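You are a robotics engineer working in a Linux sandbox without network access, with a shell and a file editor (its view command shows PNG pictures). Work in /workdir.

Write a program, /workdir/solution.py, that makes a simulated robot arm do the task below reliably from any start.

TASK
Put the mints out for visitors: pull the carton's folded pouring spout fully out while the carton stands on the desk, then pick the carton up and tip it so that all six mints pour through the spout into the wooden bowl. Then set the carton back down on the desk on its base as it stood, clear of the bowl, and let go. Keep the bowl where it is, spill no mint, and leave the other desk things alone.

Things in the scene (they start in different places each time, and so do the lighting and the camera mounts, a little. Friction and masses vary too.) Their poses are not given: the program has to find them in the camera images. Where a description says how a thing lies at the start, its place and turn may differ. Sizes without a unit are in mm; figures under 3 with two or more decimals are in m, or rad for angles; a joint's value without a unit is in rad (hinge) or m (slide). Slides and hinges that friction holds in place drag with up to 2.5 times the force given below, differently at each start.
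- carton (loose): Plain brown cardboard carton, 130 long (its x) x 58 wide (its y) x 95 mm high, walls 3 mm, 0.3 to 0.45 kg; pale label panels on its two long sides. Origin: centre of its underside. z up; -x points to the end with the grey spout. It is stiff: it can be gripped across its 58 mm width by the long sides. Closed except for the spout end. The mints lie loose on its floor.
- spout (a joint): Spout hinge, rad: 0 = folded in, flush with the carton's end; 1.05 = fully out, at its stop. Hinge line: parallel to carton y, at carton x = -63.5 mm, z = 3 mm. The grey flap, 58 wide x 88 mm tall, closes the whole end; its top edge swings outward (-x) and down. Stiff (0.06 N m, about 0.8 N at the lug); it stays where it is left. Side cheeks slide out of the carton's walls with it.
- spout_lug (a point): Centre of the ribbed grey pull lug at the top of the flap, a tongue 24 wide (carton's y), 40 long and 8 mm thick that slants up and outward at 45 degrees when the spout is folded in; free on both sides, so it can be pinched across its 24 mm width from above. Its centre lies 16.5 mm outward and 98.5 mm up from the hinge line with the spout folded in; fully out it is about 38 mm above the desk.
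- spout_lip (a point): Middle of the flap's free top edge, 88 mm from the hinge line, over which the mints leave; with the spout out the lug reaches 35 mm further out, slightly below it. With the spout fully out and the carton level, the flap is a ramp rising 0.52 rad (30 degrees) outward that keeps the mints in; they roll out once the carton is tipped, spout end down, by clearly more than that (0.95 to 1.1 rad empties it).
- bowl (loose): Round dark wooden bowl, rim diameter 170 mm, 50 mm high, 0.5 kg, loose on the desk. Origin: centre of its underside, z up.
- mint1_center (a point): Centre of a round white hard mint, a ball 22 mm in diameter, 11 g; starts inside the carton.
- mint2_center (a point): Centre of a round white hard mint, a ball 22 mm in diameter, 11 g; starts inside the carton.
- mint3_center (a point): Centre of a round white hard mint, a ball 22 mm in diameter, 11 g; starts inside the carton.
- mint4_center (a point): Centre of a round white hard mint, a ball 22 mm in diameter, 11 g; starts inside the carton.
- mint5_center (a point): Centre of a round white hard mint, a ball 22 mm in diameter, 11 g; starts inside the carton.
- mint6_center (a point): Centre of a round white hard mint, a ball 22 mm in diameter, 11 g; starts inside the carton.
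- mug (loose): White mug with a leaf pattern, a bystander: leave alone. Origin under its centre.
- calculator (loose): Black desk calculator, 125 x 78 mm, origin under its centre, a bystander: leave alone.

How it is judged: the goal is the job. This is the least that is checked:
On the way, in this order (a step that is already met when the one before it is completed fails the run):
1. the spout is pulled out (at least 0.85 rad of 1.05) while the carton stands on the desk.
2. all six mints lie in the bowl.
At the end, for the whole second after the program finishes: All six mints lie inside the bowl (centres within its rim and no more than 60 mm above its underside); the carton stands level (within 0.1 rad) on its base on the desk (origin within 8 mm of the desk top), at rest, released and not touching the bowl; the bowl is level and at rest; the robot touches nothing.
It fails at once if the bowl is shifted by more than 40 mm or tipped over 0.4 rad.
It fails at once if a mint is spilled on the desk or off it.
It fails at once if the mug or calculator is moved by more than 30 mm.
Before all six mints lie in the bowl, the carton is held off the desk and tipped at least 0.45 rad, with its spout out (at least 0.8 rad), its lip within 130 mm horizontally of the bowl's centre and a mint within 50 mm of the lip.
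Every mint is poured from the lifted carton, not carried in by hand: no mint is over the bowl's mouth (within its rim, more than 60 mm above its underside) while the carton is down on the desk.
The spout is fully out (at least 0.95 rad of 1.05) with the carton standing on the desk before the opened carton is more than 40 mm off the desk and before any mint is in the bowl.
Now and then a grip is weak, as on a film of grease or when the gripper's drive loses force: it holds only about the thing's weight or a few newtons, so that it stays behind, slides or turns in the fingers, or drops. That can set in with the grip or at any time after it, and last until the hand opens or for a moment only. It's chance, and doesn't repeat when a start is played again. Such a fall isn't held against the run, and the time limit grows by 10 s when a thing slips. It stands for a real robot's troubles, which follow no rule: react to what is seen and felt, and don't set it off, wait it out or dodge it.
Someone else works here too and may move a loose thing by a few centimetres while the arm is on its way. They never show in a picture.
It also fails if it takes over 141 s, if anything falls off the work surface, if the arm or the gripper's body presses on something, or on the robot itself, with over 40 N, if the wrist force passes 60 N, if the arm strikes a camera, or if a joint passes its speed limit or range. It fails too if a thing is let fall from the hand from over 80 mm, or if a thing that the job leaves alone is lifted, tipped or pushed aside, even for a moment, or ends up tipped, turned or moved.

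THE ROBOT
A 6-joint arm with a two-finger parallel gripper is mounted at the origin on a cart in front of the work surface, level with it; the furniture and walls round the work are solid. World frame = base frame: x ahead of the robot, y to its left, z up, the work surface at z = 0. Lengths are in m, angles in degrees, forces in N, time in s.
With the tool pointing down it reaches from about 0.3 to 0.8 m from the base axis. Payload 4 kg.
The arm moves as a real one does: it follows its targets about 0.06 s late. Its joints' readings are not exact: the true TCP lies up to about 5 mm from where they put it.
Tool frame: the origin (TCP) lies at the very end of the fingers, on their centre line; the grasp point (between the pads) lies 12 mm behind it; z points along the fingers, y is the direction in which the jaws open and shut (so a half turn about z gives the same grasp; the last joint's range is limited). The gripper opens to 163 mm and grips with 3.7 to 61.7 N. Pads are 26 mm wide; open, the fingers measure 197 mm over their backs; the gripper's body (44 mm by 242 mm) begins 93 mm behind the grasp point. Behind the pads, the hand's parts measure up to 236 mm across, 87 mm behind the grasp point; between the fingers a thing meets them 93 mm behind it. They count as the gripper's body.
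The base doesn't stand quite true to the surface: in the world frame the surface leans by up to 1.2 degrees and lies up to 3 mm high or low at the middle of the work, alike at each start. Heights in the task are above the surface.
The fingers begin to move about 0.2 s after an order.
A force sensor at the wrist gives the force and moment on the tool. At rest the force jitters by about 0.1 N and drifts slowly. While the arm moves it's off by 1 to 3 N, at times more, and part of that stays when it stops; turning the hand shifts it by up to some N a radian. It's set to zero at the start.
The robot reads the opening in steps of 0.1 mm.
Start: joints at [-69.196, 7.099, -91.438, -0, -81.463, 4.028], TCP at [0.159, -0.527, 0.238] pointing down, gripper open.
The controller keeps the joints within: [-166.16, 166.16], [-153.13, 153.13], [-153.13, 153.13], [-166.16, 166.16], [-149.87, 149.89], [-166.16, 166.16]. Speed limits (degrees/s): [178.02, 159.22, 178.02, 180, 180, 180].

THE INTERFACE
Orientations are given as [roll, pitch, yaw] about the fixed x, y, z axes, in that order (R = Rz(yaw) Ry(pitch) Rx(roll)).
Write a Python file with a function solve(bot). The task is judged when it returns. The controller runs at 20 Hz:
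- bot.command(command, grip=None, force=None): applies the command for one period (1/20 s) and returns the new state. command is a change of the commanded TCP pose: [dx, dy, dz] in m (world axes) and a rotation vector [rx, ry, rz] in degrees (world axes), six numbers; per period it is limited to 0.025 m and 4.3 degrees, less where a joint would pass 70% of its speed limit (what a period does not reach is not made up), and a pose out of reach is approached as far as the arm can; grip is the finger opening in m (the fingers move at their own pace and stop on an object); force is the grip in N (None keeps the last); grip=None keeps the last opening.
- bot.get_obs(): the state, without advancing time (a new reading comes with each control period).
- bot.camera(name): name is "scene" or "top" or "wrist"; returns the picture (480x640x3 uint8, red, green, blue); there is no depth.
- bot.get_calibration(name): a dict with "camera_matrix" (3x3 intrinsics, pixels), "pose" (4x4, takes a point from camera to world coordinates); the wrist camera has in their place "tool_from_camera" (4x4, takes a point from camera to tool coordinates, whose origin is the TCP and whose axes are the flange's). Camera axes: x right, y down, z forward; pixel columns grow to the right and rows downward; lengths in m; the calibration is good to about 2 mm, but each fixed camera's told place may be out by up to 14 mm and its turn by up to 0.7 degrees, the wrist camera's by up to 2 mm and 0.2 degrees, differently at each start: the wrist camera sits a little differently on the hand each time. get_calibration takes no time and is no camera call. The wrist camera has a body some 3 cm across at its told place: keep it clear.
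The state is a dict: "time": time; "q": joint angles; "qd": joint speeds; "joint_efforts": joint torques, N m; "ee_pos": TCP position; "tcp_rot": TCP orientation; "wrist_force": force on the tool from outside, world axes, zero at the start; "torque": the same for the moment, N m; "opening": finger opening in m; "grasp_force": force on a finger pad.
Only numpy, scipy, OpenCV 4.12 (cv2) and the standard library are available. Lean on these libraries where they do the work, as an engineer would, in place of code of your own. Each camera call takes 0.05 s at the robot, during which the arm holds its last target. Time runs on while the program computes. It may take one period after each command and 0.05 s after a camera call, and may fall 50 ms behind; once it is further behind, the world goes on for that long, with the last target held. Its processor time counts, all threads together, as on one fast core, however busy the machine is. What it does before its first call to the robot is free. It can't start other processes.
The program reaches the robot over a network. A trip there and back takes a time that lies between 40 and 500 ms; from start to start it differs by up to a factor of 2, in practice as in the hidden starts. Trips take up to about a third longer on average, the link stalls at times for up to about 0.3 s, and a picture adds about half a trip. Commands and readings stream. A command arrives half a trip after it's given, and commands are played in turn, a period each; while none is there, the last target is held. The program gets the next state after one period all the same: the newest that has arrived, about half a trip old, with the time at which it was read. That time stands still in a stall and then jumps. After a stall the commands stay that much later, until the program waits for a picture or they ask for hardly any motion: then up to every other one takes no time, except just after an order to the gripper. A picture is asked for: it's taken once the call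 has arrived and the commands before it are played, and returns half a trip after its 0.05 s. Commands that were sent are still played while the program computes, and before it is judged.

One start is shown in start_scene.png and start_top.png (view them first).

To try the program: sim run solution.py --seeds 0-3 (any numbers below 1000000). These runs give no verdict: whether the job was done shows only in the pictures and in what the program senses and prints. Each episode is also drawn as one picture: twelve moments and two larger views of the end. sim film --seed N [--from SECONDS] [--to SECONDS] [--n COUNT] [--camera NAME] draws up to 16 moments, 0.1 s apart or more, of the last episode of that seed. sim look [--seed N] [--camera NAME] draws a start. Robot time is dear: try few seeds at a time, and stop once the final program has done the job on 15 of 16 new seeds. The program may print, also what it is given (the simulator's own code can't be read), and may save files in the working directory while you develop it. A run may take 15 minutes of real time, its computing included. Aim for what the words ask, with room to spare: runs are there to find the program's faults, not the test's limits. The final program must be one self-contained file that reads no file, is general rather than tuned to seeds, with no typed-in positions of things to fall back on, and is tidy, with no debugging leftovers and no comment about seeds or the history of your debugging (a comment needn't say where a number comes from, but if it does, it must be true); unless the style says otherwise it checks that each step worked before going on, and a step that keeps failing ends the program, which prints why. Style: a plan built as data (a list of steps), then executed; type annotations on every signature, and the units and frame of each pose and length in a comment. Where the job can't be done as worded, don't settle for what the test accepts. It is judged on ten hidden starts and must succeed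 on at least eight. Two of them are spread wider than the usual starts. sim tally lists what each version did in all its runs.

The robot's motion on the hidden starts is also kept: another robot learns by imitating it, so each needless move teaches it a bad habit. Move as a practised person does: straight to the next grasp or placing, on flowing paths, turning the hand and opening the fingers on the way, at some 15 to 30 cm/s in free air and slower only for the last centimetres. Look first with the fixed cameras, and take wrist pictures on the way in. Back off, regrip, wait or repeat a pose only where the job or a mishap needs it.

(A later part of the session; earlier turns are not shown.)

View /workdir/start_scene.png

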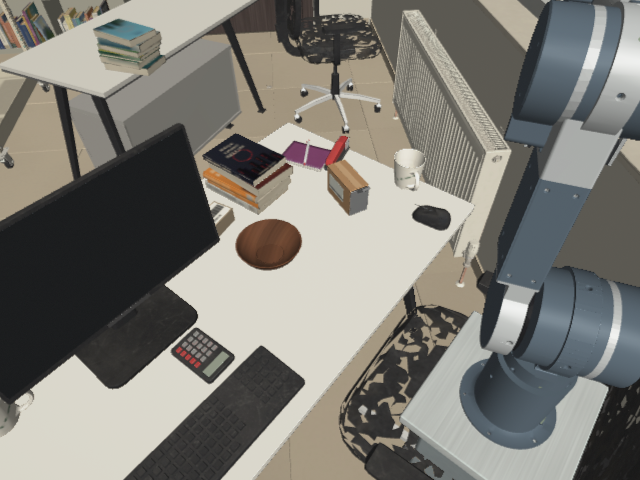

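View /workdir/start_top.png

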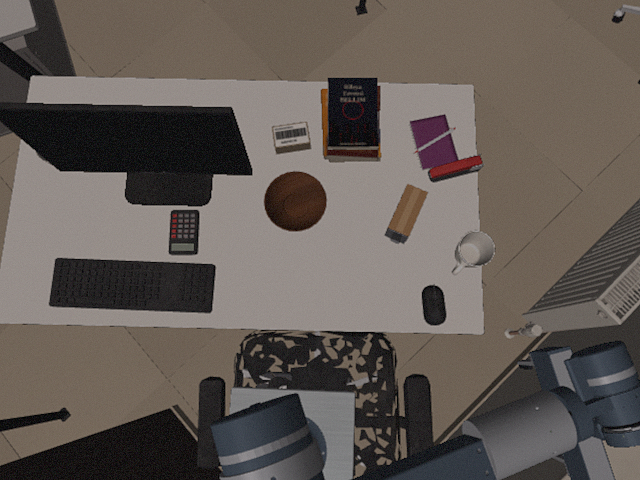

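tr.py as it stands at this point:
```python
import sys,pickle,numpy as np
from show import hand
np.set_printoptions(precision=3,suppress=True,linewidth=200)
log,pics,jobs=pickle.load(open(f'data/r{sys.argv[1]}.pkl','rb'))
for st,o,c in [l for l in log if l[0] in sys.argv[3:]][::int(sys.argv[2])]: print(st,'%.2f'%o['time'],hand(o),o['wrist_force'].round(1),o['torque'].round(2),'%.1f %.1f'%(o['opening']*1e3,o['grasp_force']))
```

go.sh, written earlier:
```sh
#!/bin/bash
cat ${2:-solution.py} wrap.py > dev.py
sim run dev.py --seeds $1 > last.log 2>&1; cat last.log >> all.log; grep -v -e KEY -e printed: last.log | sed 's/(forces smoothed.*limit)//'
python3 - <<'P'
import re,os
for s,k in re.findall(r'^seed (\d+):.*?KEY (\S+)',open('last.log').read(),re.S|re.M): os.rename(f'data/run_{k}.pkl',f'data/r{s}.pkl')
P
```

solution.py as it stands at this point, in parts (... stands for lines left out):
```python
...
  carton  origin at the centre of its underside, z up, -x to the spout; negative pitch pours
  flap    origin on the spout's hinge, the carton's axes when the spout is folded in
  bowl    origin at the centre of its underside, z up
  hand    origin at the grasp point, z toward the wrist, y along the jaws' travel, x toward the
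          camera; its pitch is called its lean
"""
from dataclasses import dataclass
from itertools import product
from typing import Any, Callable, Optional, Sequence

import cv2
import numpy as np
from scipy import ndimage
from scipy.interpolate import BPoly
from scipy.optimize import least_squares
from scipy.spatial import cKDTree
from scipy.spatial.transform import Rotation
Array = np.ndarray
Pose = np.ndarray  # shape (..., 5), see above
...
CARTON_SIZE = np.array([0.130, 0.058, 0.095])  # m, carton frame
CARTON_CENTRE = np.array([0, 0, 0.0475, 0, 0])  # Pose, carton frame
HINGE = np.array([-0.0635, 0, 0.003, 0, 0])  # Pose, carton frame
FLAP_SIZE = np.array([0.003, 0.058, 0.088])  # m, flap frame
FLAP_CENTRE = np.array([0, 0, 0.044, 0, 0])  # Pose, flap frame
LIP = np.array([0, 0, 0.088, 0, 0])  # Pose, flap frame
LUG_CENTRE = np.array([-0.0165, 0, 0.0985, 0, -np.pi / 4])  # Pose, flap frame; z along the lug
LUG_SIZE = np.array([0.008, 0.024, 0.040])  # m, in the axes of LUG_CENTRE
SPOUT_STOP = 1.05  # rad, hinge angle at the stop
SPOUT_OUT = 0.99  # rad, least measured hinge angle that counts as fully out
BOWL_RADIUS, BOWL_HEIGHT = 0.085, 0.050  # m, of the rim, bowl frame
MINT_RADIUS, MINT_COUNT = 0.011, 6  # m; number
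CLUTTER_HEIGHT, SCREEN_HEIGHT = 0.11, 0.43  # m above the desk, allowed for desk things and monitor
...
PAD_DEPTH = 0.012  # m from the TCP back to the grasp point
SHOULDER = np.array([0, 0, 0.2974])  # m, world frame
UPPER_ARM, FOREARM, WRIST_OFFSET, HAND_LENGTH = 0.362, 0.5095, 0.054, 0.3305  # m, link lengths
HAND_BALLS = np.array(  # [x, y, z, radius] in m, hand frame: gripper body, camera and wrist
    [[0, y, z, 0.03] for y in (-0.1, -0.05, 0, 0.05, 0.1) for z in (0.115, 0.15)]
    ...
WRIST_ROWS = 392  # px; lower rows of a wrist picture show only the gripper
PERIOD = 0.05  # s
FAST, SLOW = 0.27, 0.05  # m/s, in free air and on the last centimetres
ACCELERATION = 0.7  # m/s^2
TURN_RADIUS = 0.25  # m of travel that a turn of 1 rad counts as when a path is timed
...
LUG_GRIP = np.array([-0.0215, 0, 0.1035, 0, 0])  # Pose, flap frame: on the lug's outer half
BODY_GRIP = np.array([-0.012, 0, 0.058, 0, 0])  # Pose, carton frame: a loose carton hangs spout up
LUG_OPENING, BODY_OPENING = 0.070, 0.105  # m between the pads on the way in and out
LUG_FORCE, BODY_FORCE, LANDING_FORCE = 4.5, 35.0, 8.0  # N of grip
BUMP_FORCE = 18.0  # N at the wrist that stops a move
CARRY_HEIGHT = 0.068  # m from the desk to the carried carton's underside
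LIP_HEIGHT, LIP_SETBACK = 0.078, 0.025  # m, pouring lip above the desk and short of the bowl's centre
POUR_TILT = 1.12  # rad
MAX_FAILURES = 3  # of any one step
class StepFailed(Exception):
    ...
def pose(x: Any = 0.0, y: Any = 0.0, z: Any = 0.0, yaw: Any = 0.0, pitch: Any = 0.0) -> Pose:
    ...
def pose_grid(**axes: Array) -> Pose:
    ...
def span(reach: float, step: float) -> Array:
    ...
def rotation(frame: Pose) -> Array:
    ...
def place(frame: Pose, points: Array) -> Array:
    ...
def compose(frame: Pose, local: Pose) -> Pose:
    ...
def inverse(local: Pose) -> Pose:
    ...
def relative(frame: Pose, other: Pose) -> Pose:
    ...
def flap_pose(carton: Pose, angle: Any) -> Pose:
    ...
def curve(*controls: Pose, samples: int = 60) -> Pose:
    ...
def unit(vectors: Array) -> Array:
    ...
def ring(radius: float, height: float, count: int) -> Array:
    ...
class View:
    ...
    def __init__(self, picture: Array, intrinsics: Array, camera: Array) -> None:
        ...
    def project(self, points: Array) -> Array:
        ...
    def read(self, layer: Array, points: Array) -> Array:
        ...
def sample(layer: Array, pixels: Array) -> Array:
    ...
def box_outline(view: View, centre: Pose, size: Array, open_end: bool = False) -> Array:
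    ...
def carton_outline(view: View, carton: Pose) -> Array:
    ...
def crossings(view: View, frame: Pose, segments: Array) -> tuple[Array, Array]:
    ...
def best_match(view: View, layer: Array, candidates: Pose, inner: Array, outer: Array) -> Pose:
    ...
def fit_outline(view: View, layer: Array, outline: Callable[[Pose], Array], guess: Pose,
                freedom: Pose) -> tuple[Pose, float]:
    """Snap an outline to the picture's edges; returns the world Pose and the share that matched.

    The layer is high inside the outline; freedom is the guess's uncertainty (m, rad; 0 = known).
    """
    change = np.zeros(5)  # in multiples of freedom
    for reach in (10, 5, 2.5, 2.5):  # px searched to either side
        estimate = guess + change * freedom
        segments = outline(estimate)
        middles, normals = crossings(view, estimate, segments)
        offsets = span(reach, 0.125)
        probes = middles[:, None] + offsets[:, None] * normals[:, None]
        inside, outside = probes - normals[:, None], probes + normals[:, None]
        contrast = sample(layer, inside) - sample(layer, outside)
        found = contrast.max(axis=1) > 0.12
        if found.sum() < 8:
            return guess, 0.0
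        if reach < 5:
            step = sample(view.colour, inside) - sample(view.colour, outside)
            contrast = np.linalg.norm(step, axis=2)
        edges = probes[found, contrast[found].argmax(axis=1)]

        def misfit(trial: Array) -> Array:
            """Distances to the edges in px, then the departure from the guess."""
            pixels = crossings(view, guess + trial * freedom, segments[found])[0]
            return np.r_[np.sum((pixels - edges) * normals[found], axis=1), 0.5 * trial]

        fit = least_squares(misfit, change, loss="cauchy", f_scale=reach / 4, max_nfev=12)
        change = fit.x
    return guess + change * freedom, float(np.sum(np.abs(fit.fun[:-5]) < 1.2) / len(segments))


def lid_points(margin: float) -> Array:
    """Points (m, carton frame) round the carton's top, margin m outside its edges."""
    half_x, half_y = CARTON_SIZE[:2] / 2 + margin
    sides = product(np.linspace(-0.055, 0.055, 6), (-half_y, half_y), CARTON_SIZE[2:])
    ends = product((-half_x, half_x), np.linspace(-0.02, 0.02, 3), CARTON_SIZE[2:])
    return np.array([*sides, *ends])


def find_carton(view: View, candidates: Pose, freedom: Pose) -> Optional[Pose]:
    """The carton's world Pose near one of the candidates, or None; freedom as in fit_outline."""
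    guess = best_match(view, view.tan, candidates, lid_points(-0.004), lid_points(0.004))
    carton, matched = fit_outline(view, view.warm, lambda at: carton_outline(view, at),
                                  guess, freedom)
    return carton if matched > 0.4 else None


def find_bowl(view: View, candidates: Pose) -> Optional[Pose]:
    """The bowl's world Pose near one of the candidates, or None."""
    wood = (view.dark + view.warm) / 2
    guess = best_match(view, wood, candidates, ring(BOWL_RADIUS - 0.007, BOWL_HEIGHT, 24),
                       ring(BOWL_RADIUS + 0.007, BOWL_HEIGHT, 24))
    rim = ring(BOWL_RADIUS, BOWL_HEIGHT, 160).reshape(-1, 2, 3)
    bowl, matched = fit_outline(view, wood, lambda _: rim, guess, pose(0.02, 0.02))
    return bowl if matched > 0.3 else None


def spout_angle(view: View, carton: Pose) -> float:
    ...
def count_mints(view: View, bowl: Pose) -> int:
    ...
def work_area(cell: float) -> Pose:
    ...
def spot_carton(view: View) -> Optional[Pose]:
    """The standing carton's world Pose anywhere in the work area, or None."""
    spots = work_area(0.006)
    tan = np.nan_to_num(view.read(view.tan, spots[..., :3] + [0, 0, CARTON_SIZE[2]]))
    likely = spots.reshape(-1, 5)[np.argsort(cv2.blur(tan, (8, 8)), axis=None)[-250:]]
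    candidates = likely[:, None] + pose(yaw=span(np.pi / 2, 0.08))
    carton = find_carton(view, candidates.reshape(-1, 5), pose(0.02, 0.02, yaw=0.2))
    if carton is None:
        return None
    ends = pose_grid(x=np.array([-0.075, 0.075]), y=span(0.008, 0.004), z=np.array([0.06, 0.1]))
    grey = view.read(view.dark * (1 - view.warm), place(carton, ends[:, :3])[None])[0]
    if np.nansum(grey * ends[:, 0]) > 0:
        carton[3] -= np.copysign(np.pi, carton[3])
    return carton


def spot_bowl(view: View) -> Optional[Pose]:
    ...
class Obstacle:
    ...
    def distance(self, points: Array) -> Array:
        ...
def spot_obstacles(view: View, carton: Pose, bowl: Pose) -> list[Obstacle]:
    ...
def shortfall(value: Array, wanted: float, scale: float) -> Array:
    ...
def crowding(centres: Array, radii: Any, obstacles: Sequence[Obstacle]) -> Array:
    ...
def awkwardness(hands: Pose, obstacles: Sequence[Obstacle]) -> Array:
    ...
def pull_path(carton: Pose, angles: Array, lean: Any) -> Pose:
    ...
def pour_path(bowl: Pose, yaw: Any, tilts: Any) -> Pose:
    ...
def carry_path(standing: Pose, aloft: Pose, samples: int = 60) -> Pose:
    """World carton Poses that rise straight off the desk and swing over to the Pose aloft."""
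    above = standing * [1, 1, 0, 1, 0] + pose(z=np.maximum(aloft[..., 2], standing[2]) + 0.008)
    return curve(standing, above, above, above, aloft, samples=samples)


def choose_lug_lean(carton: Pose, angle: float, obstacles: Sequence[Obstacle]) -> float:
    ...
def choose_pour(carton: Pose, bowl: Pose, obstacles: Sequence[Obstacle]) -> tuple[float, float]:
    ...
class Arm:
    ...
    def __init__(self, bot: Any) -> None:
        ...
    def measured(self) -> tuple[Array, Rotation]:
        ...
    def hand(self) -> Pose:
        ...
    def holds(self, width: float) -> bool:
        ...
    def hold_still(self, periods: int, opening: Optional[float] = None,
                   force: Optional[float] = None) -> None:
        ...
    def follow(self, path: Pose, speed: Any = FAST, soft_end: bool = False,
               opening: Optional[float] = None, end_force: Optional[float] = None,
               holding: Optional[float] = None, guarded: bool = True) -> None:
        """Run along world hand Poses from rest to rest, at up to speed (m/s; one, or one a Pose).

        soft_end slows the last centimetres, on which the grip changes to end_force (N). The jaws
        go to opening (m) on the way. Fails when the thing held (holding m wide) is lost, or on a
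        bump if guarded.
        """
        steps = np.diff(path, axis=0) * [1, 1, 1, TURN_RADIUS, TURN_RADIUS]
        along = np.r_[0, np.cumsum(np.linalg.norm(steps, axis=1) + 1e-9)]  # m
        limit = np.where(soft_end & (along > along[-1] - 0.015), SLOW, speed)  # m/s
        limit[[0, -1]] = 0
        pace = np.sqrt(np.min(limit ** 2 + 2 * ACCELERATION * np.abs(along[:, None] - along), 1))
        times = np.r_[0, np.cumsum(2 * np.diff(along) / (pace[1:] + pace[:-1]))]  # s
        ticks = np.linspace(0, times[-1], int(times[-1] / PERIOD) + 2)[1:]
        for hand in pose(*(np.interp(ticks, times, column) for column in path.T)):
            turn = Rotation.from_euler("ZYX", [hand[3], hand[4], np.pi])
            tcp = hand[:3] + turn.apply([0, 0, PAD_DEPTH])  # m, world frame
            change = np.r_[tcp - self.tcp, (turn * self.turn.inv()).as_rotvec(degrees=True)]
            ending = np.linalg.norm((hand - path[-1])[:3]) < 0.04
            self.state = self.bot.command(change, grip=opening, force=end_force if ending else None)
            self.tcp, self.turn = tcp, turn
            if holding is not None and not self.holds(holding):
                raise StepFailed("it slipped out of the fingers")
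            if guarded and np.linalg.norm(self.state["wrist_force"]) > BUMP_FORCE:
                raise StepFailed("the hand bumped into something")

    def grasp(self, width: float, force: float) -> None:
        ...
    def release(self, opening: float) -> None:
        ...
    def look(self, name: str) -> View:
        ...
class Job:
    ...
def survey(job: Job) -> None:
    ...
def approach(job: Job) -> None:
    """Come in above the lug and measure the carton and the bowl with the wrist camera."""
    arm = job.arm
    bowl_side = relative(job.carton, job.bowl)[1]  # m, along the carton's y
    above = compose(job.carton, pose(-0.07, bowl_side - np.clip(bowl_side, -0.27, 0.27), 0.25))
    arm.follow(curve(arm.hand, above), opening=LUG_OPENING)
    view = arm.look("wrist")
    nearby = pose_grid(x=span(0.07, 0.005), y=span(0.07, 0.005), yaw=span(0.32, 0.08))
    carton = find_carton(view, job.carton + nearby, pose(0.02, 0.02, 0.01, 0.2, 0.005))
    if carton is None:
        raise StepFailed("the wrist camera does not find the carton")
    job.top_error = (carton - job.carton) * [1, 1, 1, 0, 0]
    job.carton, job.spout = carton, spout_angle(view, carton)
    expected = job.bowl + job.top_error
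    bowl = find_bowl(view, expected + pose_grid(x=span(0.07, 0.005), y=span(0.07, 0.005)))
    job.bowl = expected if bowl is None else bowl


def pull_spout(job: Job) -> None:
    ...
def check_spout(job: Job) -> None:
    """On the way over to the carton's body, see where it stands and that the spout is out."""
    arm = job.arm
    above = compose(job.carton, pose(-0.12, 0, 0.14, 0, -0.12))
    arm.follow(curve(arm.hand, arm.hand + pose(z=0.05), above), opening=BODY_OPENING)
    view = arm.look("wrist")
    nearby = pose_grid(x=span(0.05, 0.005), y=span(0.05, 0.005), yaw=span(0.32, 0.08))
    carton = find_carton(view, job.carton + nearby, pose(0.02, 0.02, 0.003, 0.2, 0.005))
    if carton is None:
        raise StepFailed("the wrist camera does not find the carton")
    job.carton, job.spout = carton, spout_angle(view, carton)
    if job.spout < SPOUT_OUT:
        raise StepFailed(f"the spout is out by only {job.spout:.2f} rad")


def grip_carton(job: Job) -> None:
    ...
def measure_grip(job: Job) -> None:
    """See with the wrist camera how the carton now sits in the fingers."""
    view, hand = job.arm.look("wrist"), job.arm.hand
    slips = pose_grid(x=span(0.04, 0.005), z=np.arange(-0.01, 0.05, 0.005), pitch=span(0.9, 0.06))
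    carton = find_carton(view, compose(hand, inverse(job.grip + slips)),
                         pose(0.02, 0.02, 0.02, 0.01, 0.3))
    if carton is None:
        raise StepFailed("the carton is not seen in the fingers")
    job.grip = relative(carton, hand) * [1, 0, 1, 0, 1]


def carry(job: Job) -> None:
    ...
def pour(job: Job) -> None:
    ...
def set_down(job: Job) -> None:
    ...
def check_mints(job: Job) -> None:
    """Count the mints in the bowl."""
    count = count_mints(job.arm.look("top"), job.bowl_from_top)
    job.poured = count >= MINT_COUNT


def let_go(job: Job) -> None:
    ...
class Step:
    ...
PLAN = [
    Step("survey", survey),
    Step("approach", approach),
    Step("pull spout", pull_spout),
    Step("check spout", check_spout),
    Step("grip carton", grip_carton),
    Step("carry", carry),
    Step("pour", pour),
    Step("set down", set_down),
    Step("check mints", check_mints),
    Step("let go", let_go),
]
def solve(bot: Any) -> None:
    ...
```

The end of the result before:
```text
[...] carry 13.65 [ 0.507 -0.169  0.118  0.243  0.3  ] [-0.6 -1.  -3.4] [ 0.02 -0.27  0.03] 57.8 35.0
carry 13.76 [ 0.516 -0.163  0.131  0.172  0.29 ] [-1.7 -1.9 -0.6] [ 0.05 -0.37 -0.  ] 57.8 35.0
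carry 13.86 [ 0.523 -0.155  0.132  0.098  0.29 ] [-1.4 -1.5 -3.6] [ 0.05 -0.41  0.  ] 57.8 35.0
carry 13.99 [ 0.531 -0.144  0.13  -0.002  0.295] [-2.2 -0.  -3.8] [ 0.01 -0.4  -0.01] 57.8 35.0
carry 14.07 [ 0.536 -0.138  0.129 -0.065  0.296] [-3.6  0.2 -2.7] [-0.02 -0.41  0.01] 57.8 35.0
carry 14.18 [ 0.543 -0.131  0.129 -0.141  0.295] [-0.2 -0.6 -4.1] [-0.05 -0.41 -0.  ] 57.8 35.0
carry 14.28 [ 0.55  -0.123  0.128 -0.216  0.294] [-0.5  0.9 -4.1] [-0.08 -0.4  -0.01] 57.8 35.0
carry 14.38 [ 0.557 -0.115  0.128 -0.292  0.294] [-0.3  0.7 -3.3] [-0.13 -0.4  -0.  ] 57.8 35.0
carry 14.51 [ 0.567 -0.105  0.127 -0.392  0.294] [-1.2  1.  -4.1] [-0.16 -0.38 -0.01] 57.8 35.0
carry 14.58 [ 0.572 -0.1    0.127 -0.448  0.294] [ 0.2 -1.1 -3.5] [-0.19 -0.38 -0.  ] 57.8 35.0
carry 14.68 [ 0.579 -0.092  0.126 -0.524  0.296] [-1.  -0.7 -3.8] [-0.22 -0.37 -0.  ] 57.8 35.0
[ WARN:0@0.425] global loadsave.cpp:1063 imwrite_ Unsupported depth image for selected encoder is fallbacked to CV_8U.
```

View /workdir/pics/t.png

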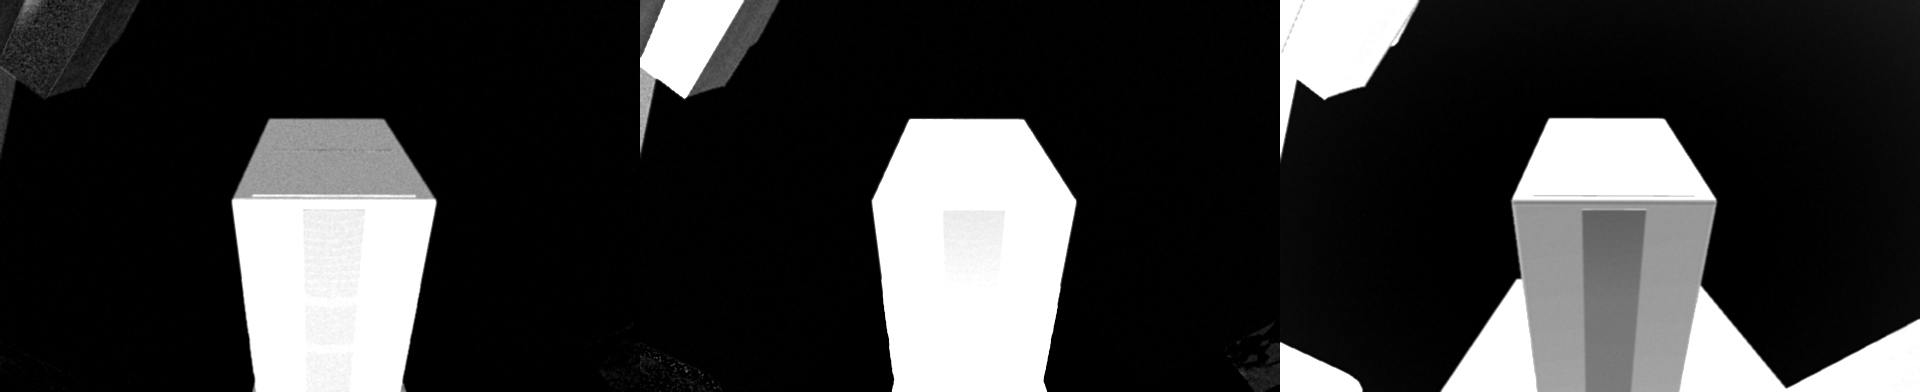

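```bash
cd /workdir; cat > ed.py <<'E'
import re
class Ed:
    def __init__(s): s.s=open('solution.py').read()
    def rep(s,a,b):
        assert s.s.count(a)==1,(s.s.count(a),a); s.s=s.s.replace(a,b)
    def between(s,a,b,new):
        i=s.s.index(a);j=s.s.index(b,i) if b else len(s.s);s.s=s.s[:i]+new+s.s[j:]
    def save(s): open('solution.py','w').write(s.s)
E
python3 - <<'E'
from ed import Ed
e=Ed()
e.rep("for reach in (10, 5, 2.5, 2.5):","for reach in (first_reach, first_reach / 2, 5, 2.5, 2.5):")
e.rep("    change = np.zeros(5)  # in multiples of freedom\n","    change = np.zeros(5)  # in multiples of freedom\n    first_reach = np.clip(4 / np.linalg.norm(view.eye - guess[:3]), 10, 24)  # px, more when near\n")
e.rep("offsets = span(reach, 0.125)","offsets = span(reach, reach / 30)")
e.rep("if found.sum() < 8:","if found.sum() < 20:")
e.rep("    return guess + change * freedom, float(np.sum(np.abs(fit.fun[:-5]) < 1.2) / len(segments))","    in_picture = np.isfinite(contrast).all(axis=1).sum()\n    return guess + change * freedom, float(np.sum(np.abs(fit.fun[:-5]) < 1.2) / in_picture)")
e.between("def find_carton","def find_bowl",'''def find_carton(view: View, groups: Sequence[Pose], freedom: Pose) -> Optional[Pose]:
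    """The carton's world Pose, or None; freedom is as in fit_outline.

    The best of each group of candidate world Poses is fitted in turn until one fits well.
    """
    inner, outer = (np.r_[lid_points(0.002 * side), lid_points(0.005 * side)] for side in (-1, 1))
    best, best_share = None, 0.55
    for candidates in groups:
        guess = best_match(view, view.tan, candidates, inner, outer)
        carton, share = fit_outline(view, view.warm, partial(carton_outline, view), guess, freedom)
        if share > best_share:
            best, best_share = carton, share
        if share > 0.85:
            break
    return best


''')
e.rep("from itertools","from functools import partial\nfrom itertools")
e.rep("candidates.reshape(-1, 5), pose(0.02","[candidates.reshape(-1, 5)], pose(0.02")
e.s=e.s.replace("find_carton(view, job.carton + nearby,","find_carton(view, [job.carton + nearby],")
e.between("    slips = pose_grid","    if carton is None",'''    slides = pose_grid(x=span(0.04, 0.003), z=np.arange(-0.015, 0.05, 0.003))  # carton frame
    grips = [job.grip[None]] + [job.grip + slides + pose(pitch=turn)
                                for turn in sorted(span(1.2, 0.15), key=abs)]
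    carton = find_carton(view, (compose(hand, inverse(group)) for group in grips),
                         pose(0.02, 0.02, 0.02, 0.01, 0.3))
''')
e.rep("groups: Sequence[Pose]","groups: Iterable[Pose]");e.rep("Callable, Optional","Callable, Iterable, Optional")
e.between("        along = np.r_","        limit[[0",'''        lengths = np.linalg.norm(steps, axis=1) + 1e-9  # m
        along = np.r_[0, np.cumsum(lengths)]  # m
        bends = np.linalg.norm(np.diff(unit(steps), axis=0), axis=1) + 1e-9  # rad
        limit = np.where(soft_end & (along > along[-1] - 0.015), SLOW, speed)  # m/s
        limit[1:-1] = np.minimum(limit[1:-1], np.sqrt(ACCELERATION * lengths[1:] / bends))
''')
e.rep("curve(standing, above, above, above, aloft","curve(standing, above, above, aloft")
e.rep("    job.poured = count","    print('count',count)\n    job.poured = count")
e.save()
E
./go.sh 3; python3 show.py 3; python3 tr.py 3 3 "set down" "let go"; cp $(ls -t pics/film*|head -1) pics/f.png
```

View /workdir/pics/t.png

View /workdir/pics/f.png

```text
seed 3: ran (27.72 s, 0.28 s of it while the program computed)
  peaks : {'wrist_N': 14.69, 'joint_speed': 0.57}
    [0.6 survey F0] carton=[ 0.5212 -0.1836  0.      0.2514  0.    ] bowl=[0.5018 0.0263 0.     0.     0.    ] bowl_from_top=[0.5018 0.0263 0.     0.     0.    ] spout=0.0 pour_yaw=0.0 poured=False
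    [4.2 approach F3] carton=[ 0.5176 -0.1675 -0.005   0.2672 -0.0003] bowl=[ 0.4961  0.0429 -0.005   0.      0.    ] top_error=[-0.0037  0.0161 -0.005   0.     -0.    ] spout=0.06
    [8.5 pull spout F4] 
    [10.4 check spout F2] carton=[ 0.5175 -0.1668 -0.0051  0.2702  0.0004] spout=1.08
    [12.8 grip carton F3] grip=[-0.012  0.     0.058  0.     0.3  ] pour_yaw=-0.7798
    [15.9 carry F8] grip=[-0.0086  0.      0.0569  0.      0.302 ]
    [20.6 pour F6] grip=[-0.009  -0.      0.057   0.      0.2991]
    [23.4 set down F8] 
    count 6
    [24.3 check mints F0] poured=True
    [25.9 let go F14] 
seed 3 drawn, picture: /workdir/pics/film_29_3.png
1 run
set down 20.65 [ 0.548 -0.008  0.196 -0.779 -0.819] [-0.4 -0.1 -3.7] [ 0.77  0.79 -0.  ] 57.8 35.0
set down 20.76 [ 0.548 -0.008  0.196 -0.779 -0.819] [-0.5 -0.3 -3.8] [ 0.77  0.79 -0.  ] 57.8 35.0
set down 20.86 [ 0.548 -0.009  0.196 -0.78  -0.819] [-0.2 -0.3 -3.8] [0.77 0.8  0.  ] 57.8 35.0
set down 21.12 [ 0.548 -0.009  0.196 -0.777 -0.819] [ 0.2  1.1 -3.3] [0.81 0.74 0.05] 57.8 35.0
set down 21.29 [ 0.548 -0.012  0.194 -0.772 -0.771] [-0.3  0.1 -3.2] [0.73 0.72 0.01] 57.8 35.0
set down 21.42 [ 0.55  -0.014  0.193 -0.764 -0.722] [-0.7  1.6 -2.8] [0.73 0.71 0.03] 57.8 35.0
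set down 21.59 [ 0.552 -0.021  0.188 -0.747 -0.586] [-2.1  0.5 -2.9] [ 0.65  0.73 -0.01] 57.8 35.0
set down 21.75 [ 0.557 -0.033  0.184 -0.715 -0.436] [-0.9  0.6 -2.7] [0.44 0.48 0.01] 57.8 35.0
set down 21.88 [ 0.56  -0.046  0.181 -0.691 -0.336] [ 1.  -1.8 -3.2] [ 0.13  0.37 -0.07] 57.8 35.0
set down 22.03 [ 0.553 -0.048  0.173 -0.636 -0.264] [-3.5  2.9 -6.6] [0.55 0.69 0.01] 57.8 35.0
set down 22.20 [ 0.556 -0.067  0.171 -0.555 -0.138] [ 0.3  0.3 -3.6] [0.1  0.12 0.01] 57.8 35.0
set down 22.34 [ 0.552 -0.083  0.163 -0.466 -0.034] [-3.   2.5 -2.6] [ 0.05  0.09 -0.01] 57.8 35.0
set down 22.43 [ 0.55  -0.092  0.159 -0.407  0.02 ] [-0.3 -0.5 -2. ] [ 0.01  0.01 -0.  ] 57.8 35.0
set down 22.61 [ 0.543 -0.112  0.153 -0.266  0.121] [ 0.6 -0.9 -2. ] [-0.1  -0.14  0.  ] 57.8 35.0
set down 22.74 [ 0.538 -0.124  0.148 -0.154  0.182] [ 1.6  1.1 -3. ] [-0.05 -0.23  0.01] 57.8 35.0
set down 22.89 [ 0.53  -0.139  0.143 -0.022  0.235] [-1.9  0.5 -3.3] [-0.02 -0.31  0.01] 57.8 35.0
set down 23.04 [ 0.522 -0.154  0.139  0.112  0.271] [ 1.3  0.1 -3.6] [-0.   -0.41  0.02] 57.8 35.0
set down 23.18 [ 0.515 -0.164  0.133  0.209  0.291] [-0.4 -0.4 -1.1] [ 0.04 -0.35  0.02] 57.8 35.0
set down 23.32 [ 0.511 -0.168  0.12   0.254  0.294] [-0.2 -1.  -2.1] [ 0.08 -0.31  0.  ] 57.8 35.0
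let go 24.36 [ 0.51  -0.17   0.053  0.27   0.297] [ 0.6  3.5 13.7] [ 0.55  0.29 -0.25] 57.9 8.0
let go 24.57 [ 0.51  -0.17   0.053  0.27   0.297] [ 0.5  3.6 13.8] [ 0.56  0.28 -0.25] 57.9 8.0
let go 24.71 [ 0.51  -0.17   0.053  0.27   0.297] [ 0.7  3.6 13.9] [ 0.56  0.29 -0.25] 57.9 8.0
let go 24.84 [ 0.51  -0.17   0.053  0.27   0.297] [ 0.7  3.7 13.8] [ 0.56  0.28 -0.24] 57.9 8.0
let go 25.03 [ 0.51  -0.17   0.053  0.27   0.297] [ 0.8  3.6 13.9] [ 0.55  0.28 -0.24] 57.9 8.0
let go 25.17 [ 0.51  -0.17   0.053  0.27   0.297] [-0.6  0.2 -0.2] [ 0.07 -0.22 -0.  ] 73.0 0.0
let go 25.27 [ 0.509 -0.17   0.052  0.27   0.297] [-0.6 -0.  -0.3] [ 0.07 -0.21 -0.  ] 92.1 0.0
let go 25.42 [ 0.509 -0.17   0.052  0.27   0.298] [-0.8  0.  -0.2] [ 0.06 -0.21  0.  ] 104.4 0.0
let go 25.58 [ 0.509 -0.17   0.052  0.27   0.298] [-1.   0.  -0.2] [ 0.06 -0.21  0.01] 105.0 0.0
let go 25.75 [ 0.509 -0.17   0.052  0.27   0.299] [-0.4  0.5 -0.9] [ 0.07 -0.27  0.01] 105.0 0.0
let go 25.92 [ 0.506 -0.169  0.066  0.271  0.306] [-0.5 -0.4 -0.9] [ 0.07 -0.24 -0.  ] 105.0 0.0
```

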